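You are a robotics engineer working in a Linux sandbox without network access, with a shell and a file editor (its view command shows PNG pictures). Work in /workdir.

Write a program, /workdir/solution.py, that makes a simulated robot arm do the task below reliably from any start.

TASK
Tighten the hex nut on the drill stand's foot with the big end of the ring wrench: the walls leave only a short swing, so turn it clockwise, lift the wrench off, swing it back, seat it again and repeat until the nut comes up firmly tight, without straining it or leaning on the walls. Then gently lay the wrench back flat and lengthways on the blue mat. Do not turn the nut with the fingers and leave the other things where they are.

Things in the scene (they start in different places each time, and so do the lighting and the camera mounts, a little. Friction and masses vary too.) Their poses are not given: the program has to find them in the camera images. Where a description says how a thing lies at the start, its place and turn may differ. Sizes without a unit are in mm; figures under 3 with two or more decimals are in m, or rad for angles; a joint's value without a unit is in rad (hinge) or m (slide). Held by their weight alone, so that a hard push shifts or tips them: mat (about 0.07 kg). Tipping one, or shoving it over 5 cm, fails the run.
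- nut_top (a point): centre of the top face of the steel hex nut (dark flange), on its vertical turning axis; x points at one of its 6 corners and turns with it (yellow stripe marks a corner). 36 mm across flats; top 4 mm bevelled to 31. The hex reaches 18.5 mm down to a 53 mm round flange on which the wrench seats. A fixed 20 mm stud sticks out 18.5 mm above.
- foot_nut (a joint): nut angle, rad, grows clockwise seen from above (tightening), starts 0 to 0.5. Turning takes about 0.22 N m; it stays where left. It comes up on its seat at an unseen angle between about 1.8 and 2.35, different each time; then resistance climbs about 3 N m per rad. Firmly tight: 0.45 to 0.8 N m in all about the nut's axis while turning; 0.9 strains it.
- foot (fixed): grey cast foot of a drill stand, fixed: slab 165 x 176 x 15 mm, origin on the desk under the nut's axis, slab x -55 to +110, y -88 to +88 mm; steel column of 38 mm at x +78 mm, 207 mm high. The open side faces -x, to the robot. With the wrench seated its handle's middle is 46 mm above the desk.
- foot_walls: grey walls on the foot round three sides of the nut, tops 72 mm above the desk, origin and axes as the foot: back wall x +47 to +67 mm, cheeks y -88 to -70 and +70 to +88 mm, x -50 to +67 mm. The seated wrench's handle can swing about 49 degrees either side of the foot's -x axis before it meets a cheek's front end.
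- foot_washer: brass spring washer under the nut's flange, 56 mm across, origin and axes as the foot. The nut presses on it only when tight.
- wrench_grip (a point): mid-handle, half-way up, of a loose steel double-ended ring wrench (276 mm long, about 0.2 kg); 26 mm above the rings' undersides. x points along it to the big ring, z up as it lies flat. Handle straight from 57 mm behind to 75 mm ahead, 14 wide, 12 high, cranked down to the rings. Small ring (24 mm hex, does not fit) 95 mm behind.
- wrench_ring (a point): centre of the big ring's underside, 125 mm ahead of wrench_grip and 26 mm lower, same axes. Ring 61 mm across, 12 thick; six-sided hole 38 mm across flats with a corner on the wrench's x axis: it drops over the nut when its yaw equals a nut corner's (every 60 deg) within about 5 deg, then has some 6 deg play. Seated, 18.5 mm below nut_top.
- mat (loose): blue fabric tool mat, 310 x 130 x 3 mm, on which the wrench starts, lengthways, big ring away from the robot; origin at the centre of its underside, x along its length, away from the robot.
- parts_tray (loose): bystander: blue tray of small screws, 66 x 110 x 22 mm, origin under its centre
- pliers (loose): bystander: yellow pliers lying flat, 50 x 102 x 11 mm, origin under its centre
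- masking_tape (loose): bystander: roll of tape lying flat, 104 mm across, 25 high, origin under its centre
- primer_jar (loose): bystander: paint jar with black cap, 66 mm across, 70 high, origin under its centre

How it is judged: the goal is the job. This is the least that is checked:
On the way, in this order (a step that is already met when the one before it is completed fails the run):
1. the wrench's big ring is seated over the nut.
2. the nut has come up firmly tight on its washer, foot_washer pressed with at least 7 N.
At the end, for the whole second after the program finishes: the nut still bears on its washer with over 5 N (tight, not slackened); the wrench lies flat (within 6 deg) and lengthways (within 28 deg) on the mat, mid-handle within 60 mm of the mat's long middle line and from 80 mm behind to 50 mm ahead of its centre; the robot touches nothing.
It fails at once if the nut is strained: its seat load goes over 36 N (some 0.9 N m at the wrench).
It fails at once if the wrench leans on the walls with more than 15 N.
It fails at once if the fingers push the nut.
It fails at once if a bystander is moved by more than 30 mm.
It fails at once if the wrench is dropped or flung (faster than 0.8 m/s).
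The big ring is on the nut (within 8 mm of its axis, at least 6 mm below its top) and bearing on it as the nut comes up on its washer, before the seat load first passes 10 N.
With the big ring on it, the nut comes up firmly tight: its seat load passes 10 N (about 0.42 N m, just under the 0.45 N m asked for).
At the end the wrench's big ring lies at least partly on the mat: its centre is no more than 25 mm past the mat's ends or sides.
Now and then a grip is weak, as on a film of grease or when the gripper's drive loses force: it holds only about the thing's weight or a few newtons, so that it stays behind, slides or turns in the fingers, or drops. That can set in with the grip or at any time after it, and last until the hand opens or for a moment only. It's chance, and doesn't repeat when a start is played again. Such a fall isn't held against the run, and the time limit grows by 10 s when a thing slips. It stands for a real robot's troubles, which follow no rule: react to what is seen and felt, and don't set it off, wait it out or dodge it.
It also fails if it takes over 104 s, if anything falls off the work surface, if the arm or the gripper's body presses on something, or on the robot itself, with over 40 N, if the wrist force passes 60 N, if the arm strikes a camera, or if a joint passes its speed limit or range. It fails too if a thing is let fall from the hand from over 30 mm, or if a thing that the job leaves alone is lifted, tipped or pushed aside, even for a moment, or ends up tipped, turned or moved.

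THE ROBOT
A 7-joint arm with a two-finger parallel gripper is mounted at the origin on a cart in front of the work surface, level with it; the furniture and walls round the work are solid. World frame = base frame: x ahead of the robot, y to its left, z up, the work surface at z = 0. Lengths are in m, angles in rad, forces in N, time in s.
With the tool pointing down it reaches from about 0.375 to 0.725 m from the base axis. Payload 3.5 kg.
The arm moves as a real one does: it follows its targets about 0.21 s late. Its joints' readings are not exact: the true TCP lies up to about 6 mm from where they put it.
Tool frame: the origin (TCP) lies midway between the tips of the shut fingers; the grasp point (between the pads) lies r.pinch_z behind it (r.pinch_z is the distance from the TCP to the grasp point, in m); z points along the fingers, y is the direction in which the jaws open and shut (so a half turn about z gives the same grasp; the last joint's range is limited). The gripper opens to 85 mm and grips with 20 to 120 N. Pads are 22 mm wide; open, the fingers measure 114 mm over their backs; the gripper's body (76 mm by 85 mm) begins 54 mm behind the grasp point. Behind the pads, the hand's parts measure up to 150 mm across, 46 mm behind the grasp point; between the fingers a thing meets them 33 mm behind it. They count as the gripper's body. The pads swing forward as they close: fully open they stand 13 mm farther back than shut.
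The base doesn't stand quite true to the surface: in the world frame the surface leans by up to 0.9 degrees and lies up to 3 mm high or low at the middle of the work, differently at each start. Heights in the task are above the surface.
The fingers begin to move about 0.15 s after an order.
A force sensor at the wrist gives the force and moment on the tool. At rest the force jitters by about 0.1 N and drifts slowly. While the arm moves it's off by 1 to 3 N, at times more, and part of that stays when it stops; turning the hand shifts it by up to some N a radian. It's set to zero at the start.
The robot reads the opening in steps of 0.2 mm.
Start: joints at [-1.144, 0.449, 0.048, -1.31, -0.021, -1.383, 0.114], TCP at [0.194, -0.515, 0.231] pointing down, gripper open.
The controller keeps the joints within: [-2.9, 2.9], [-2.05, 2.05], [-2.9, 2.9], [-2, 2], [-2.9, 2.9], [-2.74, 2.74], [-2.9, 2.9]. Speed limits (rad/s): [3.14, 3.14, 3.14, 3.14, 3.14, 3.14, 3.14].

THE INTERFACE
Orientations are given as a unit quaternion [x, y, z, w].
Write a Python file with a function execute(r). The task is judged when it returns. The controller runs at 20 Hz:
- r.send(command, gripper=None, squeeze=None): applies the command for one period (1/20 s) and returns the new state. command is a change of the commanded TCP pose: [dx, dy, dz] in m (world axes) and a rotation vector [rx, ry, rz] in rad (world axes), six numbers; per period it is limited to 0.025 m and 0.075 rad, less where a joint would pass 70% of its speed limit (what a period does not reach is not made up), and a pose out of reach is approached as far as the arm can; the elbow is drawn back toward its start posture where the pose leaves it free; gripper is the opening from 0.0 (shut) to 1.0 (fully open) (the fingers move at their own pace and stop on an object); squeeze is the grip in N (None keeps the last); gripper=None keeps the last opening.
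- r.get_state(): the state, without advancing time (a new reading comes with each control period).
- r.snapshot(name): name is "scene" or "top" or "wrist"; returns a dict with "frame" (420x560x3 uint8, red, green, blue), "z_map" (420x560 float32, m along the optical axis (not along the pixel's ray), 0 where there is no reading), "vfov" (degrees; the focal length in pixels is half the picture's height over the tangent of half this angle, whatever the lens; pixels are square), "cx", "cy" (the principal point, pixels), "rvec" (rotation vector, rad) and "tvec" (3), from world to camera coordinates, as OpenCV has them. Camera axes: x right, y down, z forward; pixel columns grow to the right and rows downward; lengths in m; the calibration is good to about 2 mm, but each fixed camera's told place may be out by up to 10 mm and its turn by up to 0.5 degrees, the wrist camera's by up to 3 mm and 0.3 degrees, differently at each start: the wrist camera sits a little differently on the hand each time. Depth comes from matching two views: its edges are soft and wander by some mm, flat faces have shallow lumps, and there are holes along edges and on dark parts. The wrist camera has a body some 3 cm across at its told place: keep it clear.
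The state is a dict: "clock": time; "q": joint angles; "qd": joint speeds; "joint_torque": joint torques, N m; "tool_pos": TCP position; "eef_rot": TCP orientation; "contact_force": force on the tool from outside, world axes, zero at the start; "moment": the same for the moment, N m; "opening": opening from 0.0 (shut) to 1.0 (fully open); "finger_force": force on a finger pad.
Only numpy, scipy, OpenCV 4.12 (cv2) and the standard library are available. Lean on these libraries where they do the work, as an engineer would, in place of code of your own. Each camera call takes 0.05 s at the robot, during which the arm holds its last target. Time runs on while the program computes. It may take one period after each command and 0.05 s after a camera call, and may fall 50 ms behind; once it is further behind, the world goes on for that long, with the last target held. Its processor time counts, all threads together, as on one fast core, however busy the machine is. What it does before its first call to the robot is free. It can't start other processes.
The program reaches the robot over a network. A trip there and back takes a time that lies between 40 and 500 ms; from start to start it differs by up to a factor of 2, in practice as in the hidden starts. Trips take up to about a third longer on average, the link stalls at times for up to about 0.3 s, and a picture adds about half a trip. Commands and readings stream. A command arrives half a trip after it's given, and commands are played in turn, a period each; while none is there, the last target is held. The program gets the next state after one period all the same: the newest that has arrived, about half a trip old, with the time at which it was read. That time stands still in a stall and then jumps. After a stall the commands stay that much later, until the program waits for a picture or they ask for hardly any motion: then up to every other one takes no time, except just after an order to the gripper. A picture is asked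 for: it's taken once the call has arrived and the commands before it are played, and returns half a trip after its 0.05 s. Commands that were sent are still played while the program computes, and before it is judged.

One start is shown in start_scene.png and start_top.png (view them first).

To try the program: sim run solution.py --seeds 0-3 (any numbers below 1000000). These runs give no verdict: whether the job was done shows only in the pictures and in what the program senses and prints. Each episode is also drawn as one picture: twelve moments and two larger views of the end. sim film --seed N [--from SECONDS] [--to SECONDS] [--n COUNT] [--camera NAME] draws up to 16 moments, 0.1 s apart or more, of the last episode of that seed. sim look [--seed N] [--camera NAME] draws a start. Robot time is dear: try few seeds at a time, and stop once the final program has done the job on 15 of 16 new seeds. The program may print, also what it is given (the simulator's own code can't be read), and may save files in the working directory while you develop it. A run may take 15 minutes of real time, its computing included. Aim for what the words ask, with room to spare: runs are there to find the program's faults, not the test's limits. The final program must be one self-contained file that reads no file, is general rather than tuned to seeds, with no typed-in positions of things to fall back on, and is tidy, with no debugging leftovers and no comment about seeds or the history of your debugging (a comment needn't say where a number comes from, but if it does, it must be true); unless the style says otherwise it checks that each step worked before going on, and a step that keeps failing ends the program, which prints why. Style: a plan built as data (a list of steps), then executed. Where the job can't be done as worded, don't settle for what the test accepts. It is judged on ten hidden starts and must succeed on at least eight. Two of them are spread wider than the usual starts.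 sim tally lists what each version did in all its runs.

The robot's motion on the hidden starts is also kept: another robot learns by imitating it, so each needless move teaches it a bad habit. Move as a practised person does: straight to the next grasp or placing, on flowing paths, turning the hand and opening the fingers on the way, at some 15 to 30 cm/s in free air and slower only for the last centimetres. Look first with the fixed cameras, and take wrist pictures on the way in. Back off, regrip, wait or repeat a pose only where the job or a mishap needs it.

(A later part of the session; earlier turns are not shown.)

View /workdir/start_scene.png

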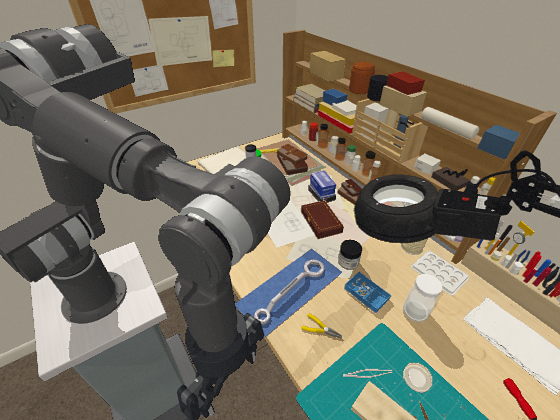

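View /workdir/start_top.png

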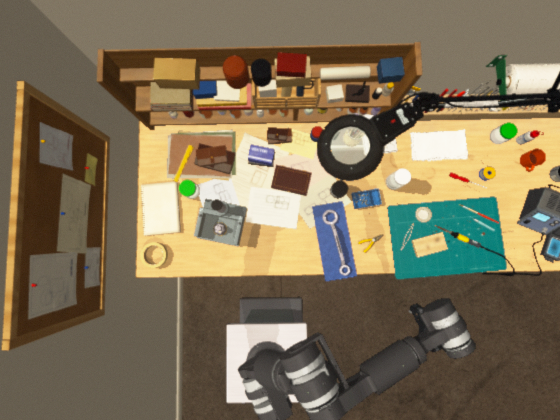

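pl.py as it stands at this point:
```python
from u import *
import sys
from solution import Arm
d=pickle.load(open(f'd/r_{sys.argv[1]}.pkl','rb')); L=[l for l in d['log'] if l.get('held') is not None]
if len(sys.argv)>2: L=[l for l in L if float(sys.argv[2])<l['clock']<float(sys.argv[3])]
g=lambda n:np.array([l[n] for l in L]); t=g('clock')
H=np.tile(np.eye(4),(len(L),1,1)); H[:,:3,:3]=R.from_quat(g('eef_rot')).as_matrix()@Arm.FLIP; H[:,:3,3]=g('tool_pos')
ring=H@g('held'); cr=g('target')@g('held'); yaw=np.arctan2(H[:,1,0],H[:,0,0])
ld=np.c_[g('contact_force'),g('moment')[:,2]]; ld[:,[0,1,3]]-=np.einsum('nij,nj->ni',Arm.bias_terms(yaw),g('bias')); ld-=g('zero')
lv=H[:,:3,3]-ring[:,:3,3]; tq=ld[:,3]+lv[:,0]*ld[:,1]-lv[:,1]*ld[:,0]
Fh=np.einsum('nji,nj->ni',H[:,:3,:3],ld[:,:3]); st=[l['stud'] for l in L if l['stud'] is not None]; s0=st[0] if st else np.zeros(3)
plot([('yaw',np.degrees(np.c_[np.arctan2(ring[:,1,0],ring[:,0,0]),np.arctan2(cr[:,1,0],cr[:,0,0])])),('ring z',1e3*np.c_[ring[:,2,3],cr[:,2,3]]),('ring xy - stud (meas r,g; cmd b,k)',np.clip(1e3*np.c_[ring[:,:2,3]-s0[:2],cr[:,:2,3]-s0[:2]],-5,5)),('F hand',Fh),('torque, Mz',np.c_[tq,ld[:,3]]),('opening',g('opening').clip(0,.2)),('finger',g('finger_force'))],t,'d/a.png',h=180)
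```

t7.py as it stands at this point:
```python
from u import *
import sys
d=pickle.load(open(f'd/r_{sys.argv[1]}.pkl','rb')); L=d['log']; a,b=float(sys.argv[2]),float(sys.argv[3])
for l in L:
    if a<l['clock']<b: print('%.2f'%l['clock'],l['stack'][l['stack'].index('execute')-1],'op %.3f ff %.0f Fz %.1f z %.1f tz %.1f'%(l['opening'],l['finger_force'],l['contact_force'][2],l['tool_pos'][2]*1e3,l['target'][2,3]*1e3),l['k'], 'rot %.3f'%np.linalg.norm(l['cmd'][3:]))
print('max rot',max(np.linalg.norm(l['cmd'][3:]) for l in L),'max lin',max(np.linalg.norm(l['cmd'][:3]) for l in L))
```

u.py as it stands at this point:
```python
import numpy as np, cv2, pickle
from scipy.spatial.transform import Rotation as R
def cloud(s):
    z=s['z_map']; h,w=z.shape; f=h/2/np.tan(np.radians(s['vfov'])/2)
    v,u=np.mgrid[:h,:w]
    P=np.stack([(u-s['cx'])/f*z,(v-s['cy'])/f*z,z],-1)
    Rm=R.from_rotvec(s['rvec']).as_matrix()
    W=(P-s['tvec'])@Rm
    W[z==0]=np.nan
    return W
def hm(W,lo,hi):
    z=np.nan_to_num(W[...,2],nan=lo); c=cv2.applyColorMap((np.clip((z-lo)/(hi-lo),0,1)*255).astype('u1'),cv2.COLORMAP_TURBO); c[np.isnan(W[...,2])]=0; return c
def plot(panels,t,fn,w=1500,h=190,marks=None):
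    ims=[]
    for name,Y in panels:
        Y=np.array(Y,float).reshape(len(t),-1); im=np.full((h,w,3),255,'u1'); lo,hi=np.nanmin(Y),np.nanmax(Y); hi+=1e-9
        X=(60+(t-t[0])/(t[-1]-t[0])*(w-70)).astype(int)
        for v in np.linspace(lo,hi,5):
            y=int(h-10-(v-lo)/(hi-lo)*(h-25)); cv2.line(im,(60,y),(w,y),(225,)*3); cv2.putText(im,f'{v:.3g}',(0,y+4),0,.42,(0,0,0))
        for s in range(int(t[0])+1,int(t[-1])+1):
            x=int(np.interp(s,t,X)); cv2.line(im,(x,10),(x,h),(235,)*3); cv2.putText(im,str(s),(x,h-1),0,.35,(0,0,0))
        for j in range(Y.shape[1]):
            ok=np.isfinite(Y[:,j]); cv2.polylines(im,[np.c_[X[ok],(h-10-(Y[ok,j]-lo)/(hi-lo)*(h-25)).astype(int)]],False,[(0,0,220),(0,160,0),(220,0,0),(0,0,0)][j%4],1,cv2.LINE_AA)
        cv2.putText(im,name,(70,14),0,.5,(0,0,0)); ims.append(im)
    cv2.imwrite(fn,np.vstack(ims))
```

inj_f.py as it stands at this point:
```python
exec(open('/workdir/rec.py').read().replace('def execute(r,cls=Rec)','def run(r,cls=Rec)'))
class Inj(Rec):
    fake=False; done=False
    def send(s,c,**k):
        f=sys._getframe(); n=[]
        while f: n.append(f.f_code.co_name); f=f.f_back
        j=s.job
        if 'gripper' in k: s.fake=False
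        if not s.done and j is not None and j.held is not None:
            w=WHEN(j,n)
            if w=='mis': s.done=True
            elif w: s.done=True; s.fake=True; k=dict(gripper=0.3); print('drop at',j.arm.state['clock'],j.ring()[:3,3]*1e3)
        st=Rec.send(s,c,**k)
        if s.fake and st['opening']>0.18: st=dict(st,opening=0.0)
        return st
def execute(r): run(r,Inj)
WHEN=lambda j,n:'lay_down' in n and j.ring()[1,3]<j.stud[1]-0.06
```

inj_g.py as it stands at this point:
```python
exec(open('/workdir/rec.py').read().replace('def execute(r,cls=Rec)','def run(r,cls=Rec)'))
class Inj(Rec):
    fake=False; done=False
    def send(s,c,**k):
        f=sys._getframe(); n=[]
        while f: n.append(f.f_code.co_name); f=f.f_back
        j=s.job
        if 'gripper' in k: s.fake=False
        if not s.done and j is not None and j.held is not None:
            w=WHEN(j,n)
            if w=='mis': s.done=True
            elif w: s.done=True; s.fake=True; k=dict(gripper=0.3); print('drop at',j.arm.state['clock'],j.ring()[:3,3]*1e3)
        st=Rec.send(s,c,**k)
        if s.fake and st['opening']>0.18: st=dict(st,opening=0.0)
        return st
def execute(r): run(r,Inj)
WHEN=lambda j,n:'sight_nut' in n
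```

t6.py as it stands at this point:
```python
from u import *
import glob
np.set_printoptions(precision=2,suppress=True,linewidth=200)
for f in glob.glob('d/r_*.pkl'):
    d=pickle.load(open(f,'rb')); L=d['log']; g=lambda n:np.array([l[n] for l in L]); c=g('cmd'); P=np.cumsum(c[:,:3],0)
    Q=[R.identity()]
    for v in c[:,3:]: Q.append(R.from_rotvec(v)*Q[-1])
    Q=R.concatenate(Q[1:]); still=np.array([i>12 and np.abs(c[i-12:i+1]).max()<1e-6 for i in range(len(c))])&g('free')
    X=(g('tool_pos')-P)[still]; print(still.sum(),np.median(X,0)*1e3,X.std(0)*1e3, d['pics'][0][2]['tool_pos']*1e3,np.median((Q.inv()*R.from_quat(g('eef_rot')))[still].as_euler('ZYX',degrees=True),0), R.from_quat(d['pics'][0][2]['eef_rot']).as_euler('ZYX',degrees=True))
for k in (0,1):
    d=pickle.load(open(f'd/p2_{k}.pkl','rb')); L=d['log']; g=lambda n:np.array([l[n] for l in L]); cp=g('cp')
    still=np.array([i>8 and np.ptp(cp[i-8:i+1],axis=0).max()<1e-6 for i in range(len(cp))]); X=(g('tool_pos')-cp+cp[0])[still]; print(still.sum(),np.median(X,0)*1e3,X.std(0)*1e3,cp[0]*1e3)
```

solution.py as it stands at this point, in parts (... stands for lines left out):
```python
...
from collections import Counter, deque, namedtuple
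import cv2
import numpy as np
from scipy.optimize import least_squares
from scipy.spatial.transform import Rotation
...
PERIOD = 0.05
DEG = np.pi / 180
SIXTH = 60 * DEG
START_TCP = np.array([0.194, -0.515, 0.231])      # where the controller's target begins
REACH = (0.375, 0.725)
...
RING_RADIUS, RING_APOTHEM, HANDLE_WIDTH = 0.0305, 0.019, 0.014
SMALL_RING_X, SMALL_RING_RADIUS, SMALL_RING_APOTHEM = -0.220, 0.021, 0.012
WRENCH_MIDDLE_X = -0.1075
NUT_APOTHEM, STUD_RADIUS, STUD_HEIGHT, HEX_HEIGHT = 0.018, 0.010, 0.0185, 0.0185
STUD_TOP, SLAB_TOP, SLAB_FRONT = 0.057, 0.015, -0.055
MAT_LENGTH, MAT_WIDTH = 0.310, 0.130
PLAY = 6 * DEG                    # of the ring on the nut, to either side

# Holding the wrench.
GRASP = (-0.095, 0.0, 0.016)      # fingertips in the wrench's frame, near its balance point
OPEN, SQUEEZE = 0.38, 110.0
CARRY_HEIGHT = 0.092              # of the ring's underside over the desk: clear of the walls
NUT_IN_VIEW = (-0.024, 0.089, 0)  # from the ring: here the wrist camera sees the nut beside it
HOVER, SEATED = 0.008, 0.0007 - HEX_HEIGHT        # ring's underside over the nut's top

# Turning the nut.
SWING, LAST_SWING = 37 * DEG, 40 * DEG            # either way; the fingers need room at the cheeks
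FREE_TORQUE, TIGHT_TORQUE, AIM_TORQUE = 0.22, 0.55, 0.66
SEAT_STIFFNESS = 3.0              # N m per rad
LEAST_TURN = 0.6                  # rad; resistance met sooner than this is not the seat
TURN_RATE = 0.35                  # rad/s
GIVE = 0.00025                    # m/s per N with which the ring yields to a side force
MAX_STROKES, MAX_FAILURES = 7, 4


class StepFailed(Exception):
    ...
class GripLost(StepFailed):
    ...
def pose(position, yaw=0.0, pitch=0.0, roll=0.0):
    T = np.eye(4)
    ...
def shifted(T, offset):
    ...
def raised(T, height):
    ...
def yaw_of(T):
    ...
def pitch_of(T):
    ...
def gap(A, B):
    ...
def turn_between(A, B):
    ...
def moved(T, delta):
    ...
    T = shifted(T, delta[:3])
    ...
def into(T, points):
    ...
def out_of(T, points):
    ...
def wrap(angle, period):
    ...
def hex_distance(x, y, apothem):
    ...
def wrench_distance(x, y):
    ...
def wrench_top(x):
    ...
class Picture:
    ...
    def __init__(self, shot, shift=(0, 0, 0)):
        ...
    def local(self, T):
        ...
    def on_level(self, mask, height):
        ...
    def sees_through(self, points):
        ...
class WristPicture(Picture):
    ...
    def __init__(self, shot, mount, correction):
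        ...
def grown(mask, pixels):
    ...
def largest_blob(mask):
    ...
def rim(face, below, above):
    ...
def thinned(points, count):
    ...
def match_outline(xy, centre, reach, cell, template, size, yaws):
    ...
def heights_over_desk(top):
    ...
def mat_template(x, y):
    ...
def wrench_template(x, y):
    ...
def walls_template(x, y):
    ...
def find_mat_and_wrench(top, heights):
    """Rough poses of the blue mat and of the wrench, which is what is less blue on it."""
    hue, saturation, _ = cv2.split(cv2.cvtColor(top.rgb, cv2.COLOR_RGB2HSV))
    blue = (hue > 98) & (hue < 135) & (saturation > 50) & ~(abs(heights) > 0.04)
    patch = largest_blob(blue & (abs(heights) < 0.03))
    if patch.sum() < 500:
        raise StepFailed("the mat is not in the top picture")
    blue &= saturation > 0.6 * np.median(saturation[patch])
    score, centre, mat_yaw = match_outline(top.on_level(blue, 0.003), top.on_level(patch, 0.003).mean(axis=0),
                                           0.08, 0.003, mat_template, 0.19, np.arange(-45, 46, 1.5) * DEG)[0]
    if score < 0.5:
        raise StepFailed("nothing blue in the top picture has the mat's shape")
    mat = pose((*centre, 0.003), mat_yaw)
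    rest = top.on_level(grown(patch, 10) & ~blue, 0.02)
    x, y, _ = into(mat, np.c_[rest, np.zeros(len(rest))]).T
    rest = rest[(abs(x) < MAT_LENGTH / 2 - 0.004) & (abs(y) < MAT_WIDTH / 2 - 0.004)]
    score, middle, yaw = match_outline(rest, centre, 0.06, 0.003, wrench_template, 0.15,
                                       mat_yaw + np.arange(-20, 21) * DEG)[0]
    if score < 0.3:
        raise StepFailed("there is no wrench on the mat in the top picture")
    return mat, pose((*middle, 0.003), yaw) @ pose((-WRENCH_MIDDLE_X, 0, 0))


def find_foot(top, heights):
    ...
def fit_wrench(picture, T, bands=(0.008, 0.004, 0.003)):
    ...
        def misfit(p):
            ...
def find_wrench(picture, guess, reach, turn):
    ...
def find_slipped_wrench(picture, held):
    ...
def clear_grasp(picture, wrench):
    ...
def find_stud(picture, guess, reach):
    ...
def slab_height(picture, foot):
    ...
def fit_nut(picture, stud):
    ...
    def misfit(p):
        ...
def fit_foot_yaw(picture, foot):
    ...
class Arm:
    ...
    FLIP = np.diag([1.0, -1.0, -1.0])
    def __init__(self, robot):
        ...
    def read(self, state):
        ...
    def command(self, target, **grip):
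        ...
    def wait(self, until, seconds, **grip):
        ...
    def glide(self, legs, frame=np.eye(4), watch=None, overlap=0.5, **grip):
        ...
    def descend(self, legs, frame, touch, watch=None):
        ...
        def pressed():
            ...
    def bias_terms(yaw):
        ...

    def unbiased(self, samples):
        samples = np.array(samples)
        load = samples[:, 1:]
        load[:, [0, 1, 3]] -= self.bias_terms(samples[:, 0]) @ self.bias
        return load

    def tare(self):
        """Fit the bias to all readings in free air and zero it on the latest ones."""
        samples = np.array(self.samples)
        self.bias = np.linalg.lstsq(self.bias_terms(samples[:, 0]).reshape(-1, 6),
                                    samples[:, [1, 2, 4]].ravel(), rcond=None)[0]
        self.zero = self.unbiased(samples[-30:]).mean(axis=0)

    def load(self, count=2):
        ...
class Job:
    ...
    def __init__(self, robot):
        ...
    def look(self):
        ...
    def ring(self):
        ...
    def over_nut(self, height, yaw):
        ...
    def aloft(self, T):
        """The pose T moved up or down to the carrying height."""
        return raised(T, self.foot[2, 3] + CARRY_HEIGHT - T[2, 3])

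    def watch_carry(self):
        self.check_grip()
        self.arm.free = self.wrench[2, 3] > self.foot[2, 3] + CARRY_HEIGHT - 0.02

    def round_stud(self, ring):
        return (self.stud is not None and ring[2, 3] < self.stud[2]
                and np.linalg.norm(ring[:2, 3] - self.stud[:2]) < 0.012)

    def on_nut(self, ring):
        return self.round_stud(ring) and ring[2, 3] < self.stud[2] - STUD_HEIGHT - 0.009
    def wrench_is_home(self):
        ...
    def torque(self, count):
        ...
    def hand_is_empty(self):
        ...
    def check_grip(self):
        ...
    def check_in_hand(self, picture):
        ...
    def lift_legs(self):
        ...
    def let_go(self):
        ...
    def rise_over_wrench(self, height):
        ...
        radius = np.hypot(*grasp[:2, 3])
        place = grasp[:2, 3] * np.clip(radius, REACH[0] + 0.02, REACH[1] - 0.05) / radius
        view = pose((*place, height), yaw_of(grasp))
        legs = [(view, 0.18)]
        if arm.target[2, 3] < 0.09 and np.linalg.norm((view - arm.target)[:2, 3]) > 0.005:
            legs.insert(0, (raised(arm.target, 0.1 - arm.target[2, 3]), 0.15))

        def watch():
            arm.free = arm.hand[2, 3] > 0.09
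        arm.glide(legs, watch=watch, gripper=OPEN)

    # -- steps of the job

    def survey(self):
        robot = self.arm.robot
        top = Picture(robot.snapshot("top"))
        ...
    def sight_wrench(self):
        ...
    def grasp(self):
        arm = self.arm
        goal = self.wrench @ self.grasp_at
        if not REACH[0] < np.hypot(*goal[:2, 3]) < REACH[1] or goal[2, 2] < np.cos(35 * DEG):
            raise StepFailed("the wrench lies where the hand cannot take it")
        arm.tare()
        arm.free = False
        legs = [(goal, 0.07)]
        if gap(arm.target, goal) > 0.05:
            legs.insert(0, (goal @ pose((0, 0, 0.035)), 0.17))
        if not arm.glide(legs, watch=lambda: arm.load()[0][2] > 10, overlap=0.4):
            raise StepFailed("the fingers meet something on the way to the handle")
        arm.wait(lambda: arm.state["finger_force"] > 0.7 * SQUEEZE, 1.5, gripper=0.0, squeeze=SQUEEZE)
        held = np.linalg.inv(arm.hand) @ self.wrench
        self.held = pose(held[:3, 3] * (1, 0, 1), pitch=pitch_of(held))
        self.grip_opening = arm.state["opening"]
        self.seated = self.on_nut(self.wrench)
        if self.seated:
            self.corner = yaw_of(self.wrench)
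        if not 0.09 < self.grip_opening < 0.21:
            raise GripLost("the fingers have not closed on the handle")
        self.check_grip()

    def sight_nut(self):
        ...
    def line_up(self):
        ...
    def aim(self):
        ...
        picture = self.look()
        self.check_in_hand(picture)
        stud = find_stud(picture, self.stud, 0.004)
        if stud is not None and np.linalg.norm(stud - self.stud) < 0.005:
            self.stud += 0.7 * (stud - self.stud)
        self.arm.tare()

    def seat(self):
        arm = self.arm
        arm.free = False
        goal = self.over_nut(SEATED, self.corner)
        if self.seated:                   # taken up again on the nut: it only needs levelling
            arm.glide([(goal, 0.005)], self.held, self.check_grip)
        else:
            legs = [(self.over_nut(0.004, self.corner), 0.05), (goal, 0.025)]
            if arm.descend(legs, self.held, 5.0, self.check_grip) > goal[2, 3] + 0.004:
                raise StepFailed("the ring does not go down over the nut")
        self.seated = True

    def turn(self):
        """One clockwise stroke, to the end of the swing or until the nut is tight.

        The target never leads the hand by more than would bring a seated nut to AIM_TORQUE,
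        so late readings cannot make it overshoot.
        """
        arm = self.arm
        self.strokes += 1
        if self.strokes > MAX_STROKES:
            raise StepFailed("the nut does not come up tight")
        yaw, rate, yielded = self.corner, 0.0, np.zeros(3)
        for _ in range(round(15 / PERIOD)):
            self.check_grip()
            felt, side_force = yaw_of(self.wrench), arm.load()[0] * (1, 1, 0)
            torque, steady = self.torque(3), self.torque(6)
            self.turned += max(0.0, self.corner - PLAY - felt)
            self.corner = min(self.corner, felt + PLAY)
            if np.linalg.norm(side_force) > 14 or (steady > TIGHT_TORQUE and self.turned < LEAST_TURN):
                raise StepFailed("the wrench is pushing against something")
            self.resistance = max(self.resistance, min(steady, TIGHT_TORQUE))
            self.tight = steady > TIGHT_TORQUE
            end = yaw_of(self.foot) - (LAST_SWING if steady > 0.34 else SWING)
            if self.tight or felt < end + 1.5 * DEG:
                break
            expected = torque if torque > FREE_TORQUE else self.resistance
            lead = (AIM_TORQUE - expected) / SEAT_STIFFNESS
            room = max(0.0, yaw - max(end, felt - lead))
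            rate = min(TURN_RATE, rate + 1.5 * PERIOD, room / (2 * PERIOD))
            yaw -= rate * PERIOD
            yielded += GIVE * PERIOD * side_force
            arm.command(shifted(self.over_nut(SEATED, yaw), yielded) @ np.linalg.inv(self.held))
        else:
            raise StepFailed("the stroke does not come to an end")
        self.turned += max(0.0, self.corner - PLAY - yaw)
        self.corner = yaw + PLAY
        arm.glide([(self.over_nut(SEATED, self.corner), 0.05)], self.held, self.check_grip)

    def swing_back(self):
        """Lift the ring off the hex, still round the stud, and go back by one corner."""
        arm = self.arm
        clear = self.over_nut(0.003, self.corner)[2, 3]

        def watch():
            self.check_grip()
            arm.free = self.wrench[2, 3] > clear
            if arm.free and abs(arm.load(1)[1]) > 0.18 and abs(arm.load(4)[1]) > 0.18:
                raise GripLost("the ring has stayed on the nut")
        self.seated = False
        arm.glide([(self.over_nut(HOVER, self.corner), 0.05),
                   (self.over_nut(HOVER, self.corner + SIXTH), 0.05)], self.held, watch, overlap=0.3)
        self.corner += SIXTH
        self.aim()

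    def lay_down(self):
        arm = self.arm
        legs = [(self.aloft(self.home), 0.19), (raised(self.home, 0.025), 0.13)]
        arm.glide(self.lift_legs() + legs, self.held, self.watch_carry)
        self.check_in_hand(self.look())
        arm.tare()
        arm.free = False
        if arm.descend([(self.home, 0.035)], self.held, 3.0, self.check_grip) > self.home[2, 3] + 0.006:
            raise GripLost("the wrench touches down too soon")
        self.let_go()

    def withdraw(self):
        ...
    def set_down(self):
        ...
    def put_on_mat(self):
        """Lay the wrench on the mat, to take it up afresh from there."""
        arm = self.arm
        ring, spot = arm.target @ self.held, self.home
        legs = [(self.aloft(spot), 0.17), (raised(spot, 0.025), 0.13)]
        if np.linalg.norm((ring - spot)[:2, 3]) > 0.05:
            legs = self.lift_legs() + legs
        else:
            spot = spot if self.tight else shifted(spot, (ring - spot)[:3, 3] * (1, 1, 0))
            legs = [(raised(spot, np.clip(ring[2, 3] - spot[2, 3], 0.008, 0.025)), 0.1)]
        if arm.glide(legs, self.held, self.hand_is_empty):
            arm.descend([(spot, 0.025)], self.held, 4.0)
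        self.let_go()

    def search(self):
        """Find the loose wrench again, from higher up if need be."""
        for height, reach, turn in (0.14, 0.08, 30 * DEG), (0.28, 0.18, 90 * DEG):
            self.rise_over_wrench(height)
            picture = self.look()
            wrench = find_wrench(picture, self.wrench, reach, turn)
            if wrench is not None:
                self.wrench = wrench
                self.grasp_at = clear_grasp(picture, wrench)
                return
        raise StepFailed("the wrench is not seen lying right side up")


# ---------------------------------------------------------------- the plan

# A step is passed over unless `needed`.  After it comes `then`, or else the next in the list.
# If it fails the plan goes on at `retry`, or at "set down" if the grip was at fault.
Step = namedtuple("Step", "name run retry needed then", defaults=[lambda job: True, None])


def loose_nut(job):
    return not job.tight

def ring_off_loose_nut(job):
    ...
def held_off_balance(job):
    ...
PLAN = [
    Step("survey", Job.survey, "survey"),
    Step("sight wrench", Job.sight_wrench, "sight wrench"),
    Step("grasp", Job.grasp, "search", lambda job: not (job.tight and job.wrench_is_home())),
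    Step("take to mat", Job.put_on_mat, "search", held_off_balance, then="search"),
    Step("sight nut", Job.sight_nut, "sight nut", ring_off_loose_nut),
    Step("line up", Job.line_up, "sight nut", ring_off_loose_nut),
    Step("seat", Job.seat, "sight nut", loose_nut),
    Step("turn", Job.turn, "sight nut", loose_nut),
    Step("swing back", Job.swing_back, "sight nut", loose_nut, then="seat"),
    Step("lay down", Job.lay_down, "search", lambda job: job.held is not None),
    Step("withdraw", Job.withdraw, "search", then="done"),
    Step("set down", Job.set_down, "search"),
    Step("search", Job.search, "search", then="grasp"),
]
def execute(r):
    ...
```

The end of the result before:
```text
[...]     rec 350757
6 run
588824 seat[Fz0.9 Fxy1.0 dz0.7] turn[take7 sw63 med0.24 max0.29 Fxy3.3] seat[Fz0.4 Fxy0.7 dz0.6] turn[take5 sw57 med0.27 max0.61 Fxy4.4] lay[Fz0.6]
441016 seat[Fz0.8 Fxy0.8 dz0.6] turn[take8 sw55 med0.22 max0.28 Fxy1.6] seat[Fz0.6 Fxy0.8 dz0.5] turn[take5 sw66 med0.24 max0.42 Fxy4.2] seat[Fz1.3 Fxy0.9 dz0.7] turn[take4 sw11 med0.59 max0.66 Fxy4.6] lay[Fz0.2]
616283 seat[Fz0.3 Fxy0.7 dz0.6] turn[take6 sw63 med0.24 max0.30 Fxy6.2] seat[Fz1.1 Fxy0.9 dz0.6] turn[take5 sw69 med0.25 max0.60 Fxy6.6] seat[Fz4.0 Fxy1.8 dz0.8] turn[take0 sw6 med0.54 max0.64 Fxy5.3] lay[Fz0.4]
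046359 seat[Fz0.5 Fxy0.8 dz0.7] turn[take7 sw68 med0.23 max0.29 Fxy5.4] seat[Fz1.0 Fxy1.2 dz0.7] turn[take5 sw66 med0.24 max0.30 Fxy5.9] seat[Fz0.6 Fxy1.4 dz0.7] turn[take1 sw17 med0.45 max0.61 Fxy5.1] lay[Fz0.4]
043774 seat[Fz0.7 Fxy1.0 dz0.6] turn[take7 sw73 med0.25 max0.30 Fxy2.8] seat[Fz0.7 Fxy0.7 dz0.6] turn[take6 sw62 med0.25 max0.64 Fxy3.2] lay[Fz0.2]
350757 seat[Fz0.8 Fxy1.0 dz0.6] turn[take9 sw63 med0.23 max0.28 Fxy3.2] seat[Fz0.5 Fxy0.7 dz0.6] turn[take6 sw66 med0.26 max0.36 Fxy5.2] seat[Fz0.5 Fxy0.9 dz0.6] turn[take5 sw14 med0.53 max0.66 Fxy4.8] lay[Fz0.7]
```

```bash
cd /workdir; python3 pl.py 616283 22 34; cp d/a.png d/b.png; python3 pl.py 046359 19 33;  python3 t7.py 616283 4.2 8.8 | awk 'NR%3==0'
```

View /workdir/d/b.png

View /workdir/d/a.png

```text
4.35 grasp op 0.363 ff 0 Fz 0.0 z 14.4 tz 11.6 {} rot 0.000
4.50 grasp op 0.131 ff 111 Fz 8.7 z 12.9 tz 11.6 {} rot 0.000
4.66 sight_nut op 0.131 ff 111 Fz 11.2 z 12.9 tz 21.6 {} rot 0.000
5.10 set_down op 0.114 ff 0 Fz 0.2 z 32.2 tz 37.6 {} rot 0.000
5.26 set_down op 0.000 ff 0 Fz -0.2 z 36.4 tz 37.6 {} rot 0.000
5.41 set_down op 0.000 ff 0 Fz -0.2 z 37.4 tz 37.6 {} rot 0.000
5.53 set_down op 0.156 ff 0 Fz -0.0 z 38.0 tz 37.6 {} rot 0.000
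5.70 search op 0.380 ff 0 Fz -0.2 z 38.8 tz 45.2 {} rot 0.001
5.85 search op 0.380 ff 0 Fz -0.1 z 39.3 tz 79.1 {} rot 0.001
6.01 search op 0.380 ff 0 Fz -1.7 z 46.1 tz 119.2 {} rot 0.001
6.15 search op 0.380 ff 0 Fz -0.4 z 73.0 tz 139.7 {} rot 0.000
6.66 grasp op 0.380 ff 0 Fz 0.0 z 138.7 tz 132.6 {} rot 0.000
6.80 grasp op 0.380 ff 0 Fz 0.2 z 139.5 tz 99.8 {} rot 0.001
6.95 grasp op 0.380 ff 0 Fz 1.1 z 135.5 tz 61.7 {} rot 0.001
7.08 grasp op 0.380 ff 0 Fz 1.2 z 112.8 tz 34.5 {} rot 0.000
7.24 grasp op 0.380 ff 0 Fz 0.2 z 76.2 tz 18.9 {} rot 0.000
7.39 grasp op 0.380 ff 0 Fz -0.7 z 46.9 tz 11.8 {} rot 0.000
7.53 grasp op 0.380 ff 0 Fz -0.5 z 28.2 tz 11.8 {} rot 0.000
7.71 grasp op 0.363 ff 0 Fz -0.4 z 15.9 tz 11.8 {} rot 0.000
7.85 grasp op 0.136 ff 93 Fz 13.3 z 13.9 tz 11.8 {} rot 0.000
8.00 sight_nut op 0.131 ff 110 Fz 15.2 z 13.9 tz 21.8 {} rot 0.000
8.14 sight_nut op 0.131 ff 110 Fz 11.1 z 13.9 tz 47.2 {} rot 0.000
8.29 sight_nut op 0.131 ff 108 Fz -3.7 z 17.2 tz 77.1 {} rot 0.000
8.46 sight_nut op 0.131 ff 108 Fz -3.1 z 41.4 tz 98.3 {} rot 0.000
8.60 sight_nut op 0.131 ff 108 Fz -1.7 z 67.3 tz 102.6 {} rot 0.001
8.76 sight_nut op 0.131 ff 108 Fz -1.8 z 90.6 tz 102.5 {} rot 0.001
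```

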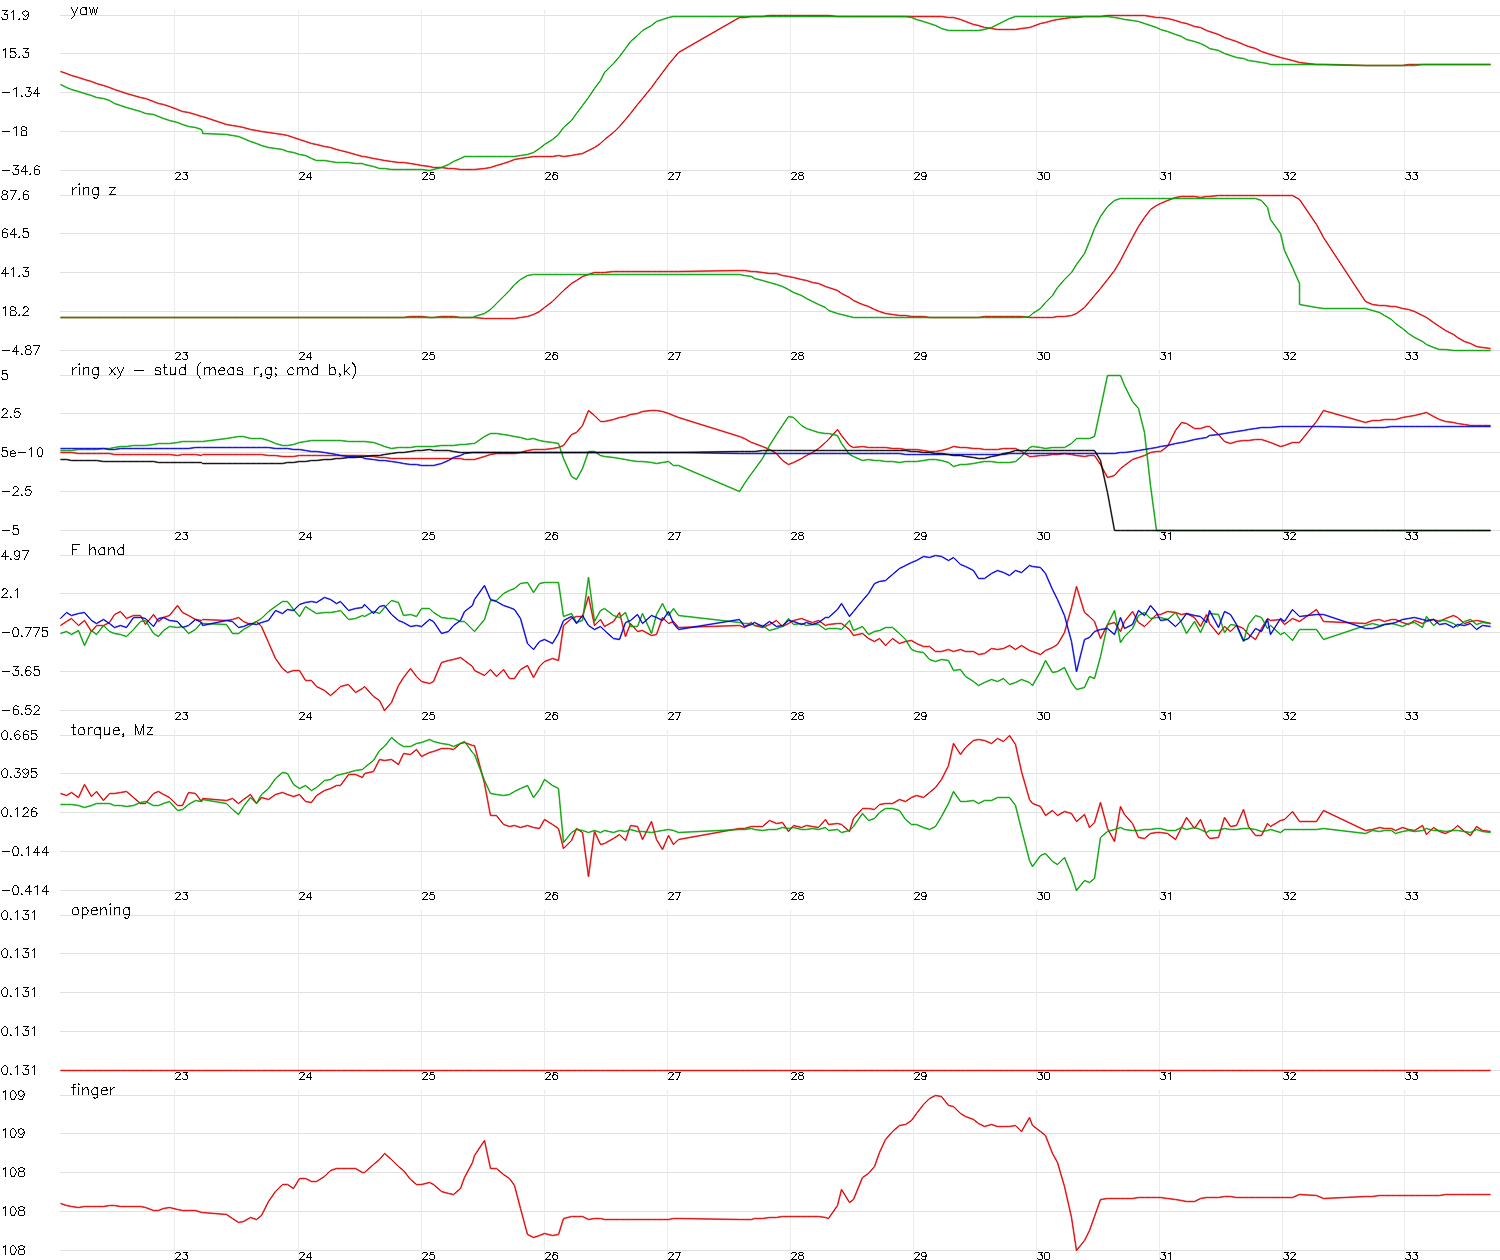

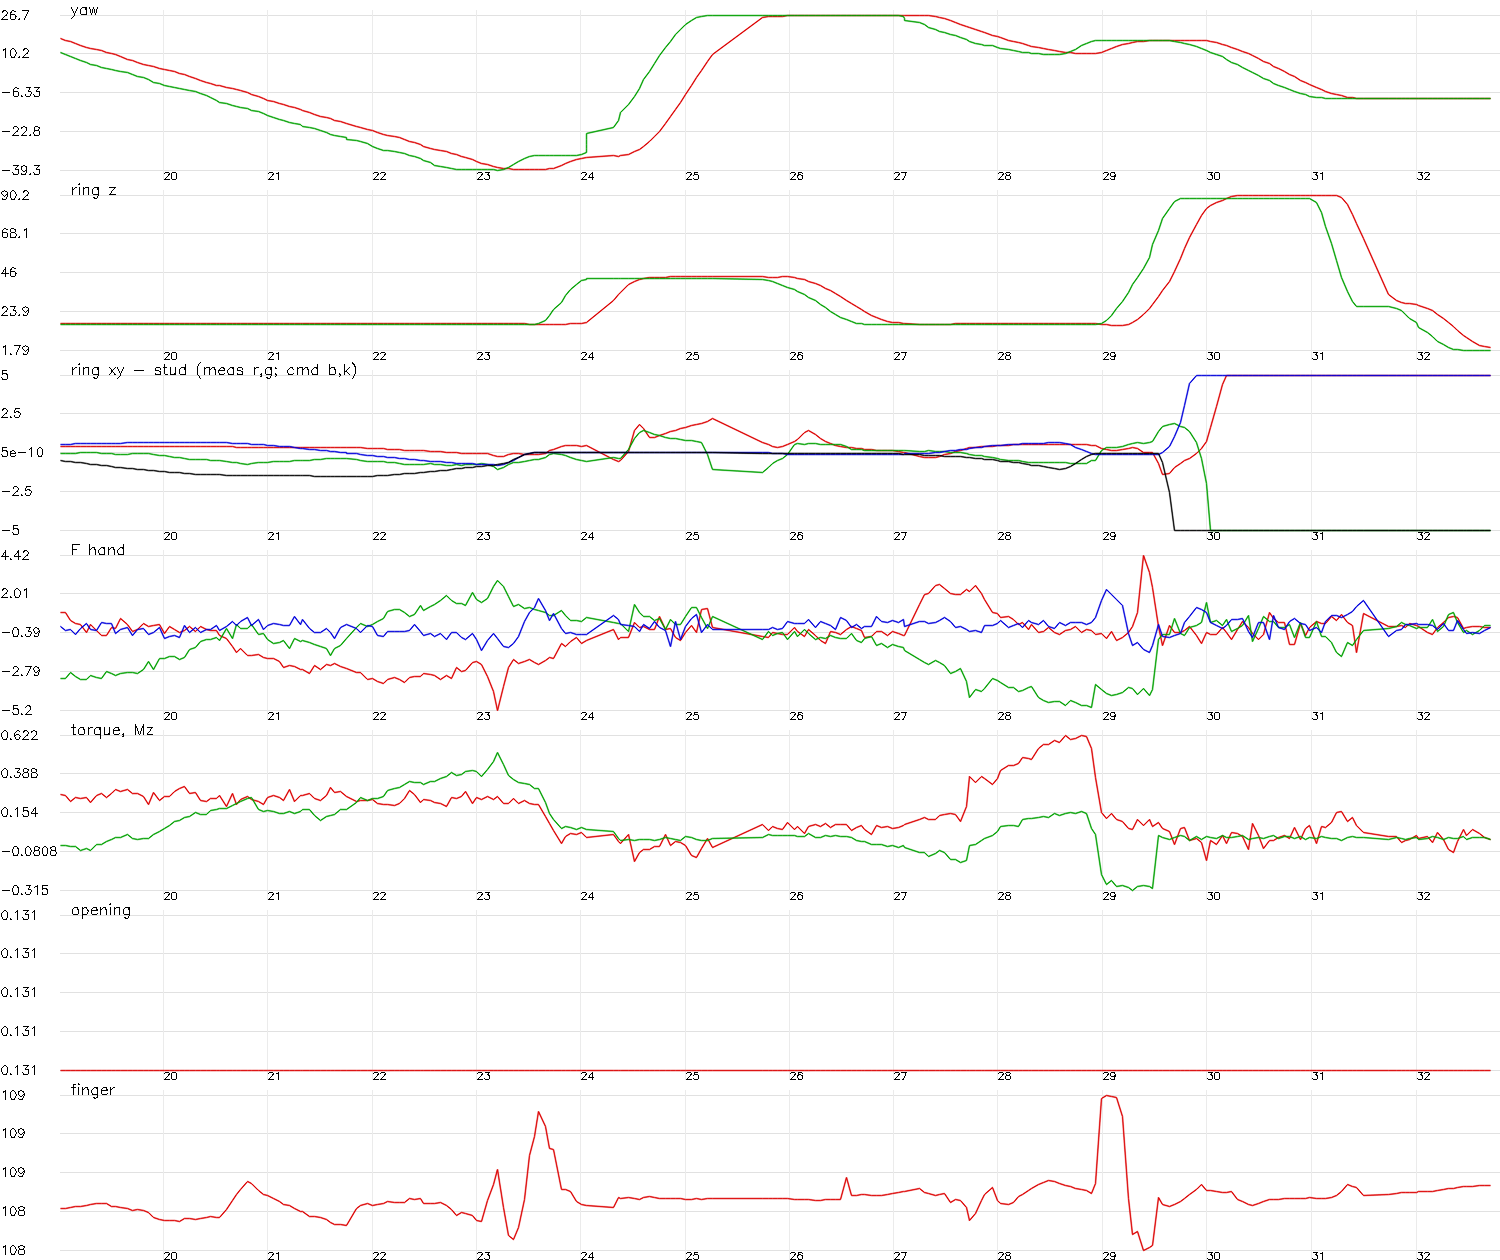

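```bash
cd /workdir; python3 - <<'E'
s=open('solution.py').read()
def rp(a,b,n=1):
    global s
    assert s.count(a)==n,(a,s.count(a))
    s=s.replace(a,b)
def between(a,b,new):
    global s
    i=s.index(a); j=s.index(b,i); s=s[:i]+new+s[j:]
rp("0.008, 0.0007 - HEX_HEIGHT ","0.008, 0.001 - HEX_HEIGHT  ")
rp('''FREE_TORQUE, TIGHT_TORQUE, AIM_TORQUE = 0.22, 0.55, 0.66
''','''FREE_TORQUE, RISING_TORQUE = 0.22, 0.34
TIGHT_TORQUE, AIM_TORQUE = 0.56, 0.66
ENOUGH_TORQUE = 0.52              # at the end of the swing this much needs no further stroke
''')
rp('''    def tare(self):
        """Fit the bias to all readings in free air and zero it on the latest ones."""''','''    def tare(self, count=25):
        """Fit the bias to all readings in free air and zero it on the latest `count` of them."""''')
rp("samples[-30:]","samples[-count:]")
between("    def seat(self):","    def turn(self):",'''    def seat(self):
        arm = self.arm
        goal = self.over_nut(SEATED, self.corner)
        if self.seated:                   # taken up again on the nut: it only needs levelling
            arm.glide([(goal, 0.005)], self.held, self.check_grip)
            return
        legs = [(self.over_nut(0.004, self.corner), 0.05), (goal, 0.025)]
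        if arm.descend(legs, self.held, 5.0, self.watch_over_nut) > goal[2, 3] + 0.004:
            raise StepFailed("the ring does not go down over the nut")
        arm.tare(12)
        self.seated = True

''')
rp('''    def round_stud(self, ring):''','''    def watch_over_nut(self):
        self.check_grip()
        self.arm.free = self.wrench[2, 3] > self.stud[2] - STUD_HEIGHT + 0.002

    def round_stud(self, ring):''')
rp('''        clear = self.over_nut(0.003, self.corner)[2, 3]

        def watch():
            self.check_grip()
            arm.free = self.wrench[2, 3] > clear
''','''
        def watch():
            self.watch_over_nut()
''')
rp('''            if np.linalg.norm(side_force) > 14 or (steady > TIGHT_TORQUE and self.turned < LEAST_TURN):
                raise StepFailed("the wrench is pushing against something")
''','''            too_soon = steady > ENOUGH_TORQUE and self.turned < LEAST_TURN
            if too_soon or np.linalg.norm(side_force) > 14:
                raise StepFailed("the wrench is pushing against something")
''')
rp('''            self.tight = steady > TIGHT_TORQUE
            end = yaw_of(self.foot) - (LAST_SWING if steady > 0.34 else SWING)
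            if self.tight or felt < end + 1.5 * DEG:
                break
''','''            end = yaw_of(self.foot) - (LAST_SWING if steady > RISING_TORQUE else SWING)
            if steady > TIGHT_TORQUE or felt < end + 1.3 * DEG:
                self.tight = steady > ENOUGH_TORQUE
                break
''')
rp('''        arm.wait(lambda: arm.state["finger_force"] > 0.7 * SQUEEZE, 1.5, gripper=0.0, squeeze=SQUEEZE)
''','''        arm.wait(lambda: arm.state["finger_force"] > 1, 1.5, gripper=0.0, squeeze=SQUEEZE)
        arm.wait(lambda: arm.state["finger_force"] > 0.7 * SQUEEZE, 0.5)
''')
rp('''        if arm.descend([(self.home, 0.035)], self.held, 3.0, self.check_grip) > self.home[2, 3] + 0.006:
''','''        height = arm.descend([(self.home, 0.035)], self.held, 3.0, self.check_grip)
        if height > self.home[2, 3] + 0.006:
''')
between('''        ring, spot = arm.target @ self.held, self.home''','# ---------------------------------------------------------------- the plan','''        ring, spot = arm.target @ self.held, self.home
        legs = []
        if np.linalg.norm((ring - spot)[:2, 3]) > 0.05:
            legs = self.lift_legs() + [(self.aloft(spot), 0.17), (raised(spot, 0.025), 0.13)]
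        else:
            if not self.tight:            # straight down will do
                spot = pose((*ring[:2, 3], spot[2, 3]), yaw_of(ring))
            if ring[2, 3] > spot[2, 3] + 0.03:
                legs = [(raised(spot, 0.025), 0.12)]
        if not legs or arm.glide(legs, self.held, self.hand_is_empty):
            arm.descend([(spot, 0.025)], self.held, 4.0)
        self.let_go()

    def search(self):
        """Find the loose wrench again: under the fingers, or else from higher and higher up."""
        def spotted(reach, turn):
            picture = self.look()
            wrench = find_wrench(picture, self.wrench, reach, turn)
            if wrench is not None:
                self.wrench, self.grasp_at = wrench, clear_grasp(picture, wrench)
            return wrench is not None

        if self.arm.target[2, 3] < 0.09 and spotted(0.03, 7.5 * DEG):
            grasp = np.linalg.inv(self.arm.target) @ self.wrench @ self.grasp_at
            if abs(grasp[0, 3]) < 0.02 and abs(grasp[1, 3]) < 0.005:
                return
        for height, reach, turn in (0.14, 0.08, 30 * DEG), (0.28, 0.18, 90 * DEG):
            self.rise_over_wrench(height)
            if spotted(reach, turn):
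                return
        raise StepFailed("the wrench is not seen lying right side up")


''')
rp('''    score, centre, mat_yaw = match_outline(top.on_level(blue, 0.003), top.on_level(patch, 0.003).mean(axis=0),
                                           0.08, 0.003, mat_template, 0.19, np.arange(-45, 46, 1.5) * DEG)[0]
''','''    guess = top.on_level(patch, 0.003).mean(axis=0)
    score, centre, mat_yaw = match_outline(top.on_level(blue, 0.003), guess, 0.08, 0.003,
                                           mat_template, 0.19, np.arange(-45, 46, 1.5) * DEG)[0]
''')
rp('''        if gap(arm.target, goal) > 0.05:
            legs.insert(0, (goal @ pose((0, 0, 0.035)), 0.17))
''','''        if gap(arm.target, goal) > 0.05:
            legs.insert(0, (goal @ pose((0, 0, 0.035)), 0.17))
''')
open('solution.py','w').write(s)
E
awk 'length>100{print FNR": "$0}' solution.py
cat > t13.py <<'E'
from u import *
from solution import *
np.set_printoptions(precision=1,suppress=True,linewidth=220)
for k in (0,1):
    d=pickle.load(open(f'd/p2_{k}.pkl','rb')); t,a,s=d['pics'][1]; H=np.eye(4); H[:3,:3]=R.from_quat(s['eef_rot']).as_matrix()@Arm.FLIP; H[:3,3]=s['tool_pos']; mount=np.linalg.inv(H)@Picture(a).camera
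    for t,a,s in d['pics'][2:4]:
        p=WristPicture(a,mount,np.zeros(3)); T=find_wrench(p,p.hand@pose((.095,0,0)),.03,7.5*DEG); print(t,None if T is None else (T[:3,3]*1e3,clear_grasp(p,T)[0,3]))
E
python3 t13.py; sim run inj_f.py --seeds 11; sim run inj_g.py --seeds 12
(cat inj_base.py; echo "WHEN=lambda j,n:'turn' in n and j.strokes==2 and j.torque(3)>0.4") > inj_h.py; sim run inj_h.py --seeds 3;  python3 rep.py 454926 573505 703019 | grep -v corr
```

```text
806:                    (self.over_nut(HOVER, self.corner + SIXTH), 0.05)], self.held, watch, overlap=0.3)
mid (array([ 614.6, -211.5,    2.4]), np.float64(-0.095))
low (array([ 614.8, -211.9,    2.3]), np.float64(-0.095))
mid (array([ 598.8, -157.2,    0.3]), np.float64(-0.095))
low (array([ 598.6, -157.4,    0.2]), np.float64(-0.095))
seed 11: ran (50.02 s, 1.02 s of it while the program computed)
  peaks (forces smoothed over 0.04 s; joint_speed as a share of its limit): {'wrist_N': 20.01, 'joint_speed': 0.42}
  printed:
    4.3 s, sight nut: the fingers have lost their hold on the wrench
    8.2 s, sight nut: the fingers have lost their hold on the wrench
    12.1 s, sight nut: the fingers have lost their hold on the wrench
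    drop at 41.1667 [574.65  62.26  84.15]
    41.5 s, lay down: the fingers have lost their hold on the wrench
    Done: the nut is tight after 3 strokes and the wrench is back on the mat.
    rec 454926
seed 11 drawn, picture: /workdir/pics/film_50_11.png
1 run
seed 12: ran (30.42 s, 0.68 s of it while the program computed)
  peaks (forces smoothed over 0.04 s; joint_speed as a share of its limit): {'wrist_N': 12.28, 'joint_speed': 0.42}
  printed:
    drop at 4.1833 [ 586.02 -268.3     5.04]
    4.6 s, sight nut: the fingers have lost their hold on the wrench
    Done: the nut is tight after 2 strokes and the wrench is back on the mat.
    rec 573505
seed 12 drawn, picture: /workdir/pics/film_51_12.png
1 run
seed 3: ran (37.16 s, 0.81 s of it while the program computed)
  peaks (forces smoothed over 0.04 s; joint_speed as a share of its limit): {'wrist_N': 21.98, 'joint_speed': 0.44}
  printed:
    drop at 20.7917 [542.4  124.14  16.84]
    21.1 s, turn: the fingers have lost their hold on the wrench
    Done: the nut is tight after 4 strokes and the wrench is back on the mat.
    rec 703019
seed 3 drawn, picture: /workdir/pics/film_52_3.png
1 run
454926 seat[Fz0.5 Fxy0.8 dz0.9] turn[take6 sw69 med0.22 max0.31 Fxy6.4] seat[Fz0.4 Fxy0.5 dz1.0] turn[take5 sw66 med0.24 max0.28 Fxy8.0] seat[Fz0.7 Fxy1.4 dz1.1] turn[take5 sw23 med0.42 max0.59 Fxy3.6] lay[Fz1.0] lay[Fz-0.2]
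573505 seat[Fz0.6 Fxy0.6 dz0.9] turn[take5 sw55 med0.22 max0.27 Fxy2.8] seat[Fz0.4 Fxy0.7 dz1.1] turn[take5 sw57 med0.26 max0.66 Fxy6.1] lay[Fz0.3]
703019 seat[Fz0.8 Fxy0.9 dz1.0] turn[take8 sw72 med0.20 max0.26 Fxy2.8] seat[Fz0.2 Fxy0.7 dz1.0] turn[take6 sw65 med0.24 max0.54 Fxy4.4] seat[Fz23.9 Fxy7.3 dz0.9] turn[take1 sw5 med0.46 max0.50 Fxy3.0] seat[Fz2.1 Fxy1.1 dz1.3] turn[take1 sw8 med0.54 max0.65 Fxy5.9] lay[Fz0.3]
```

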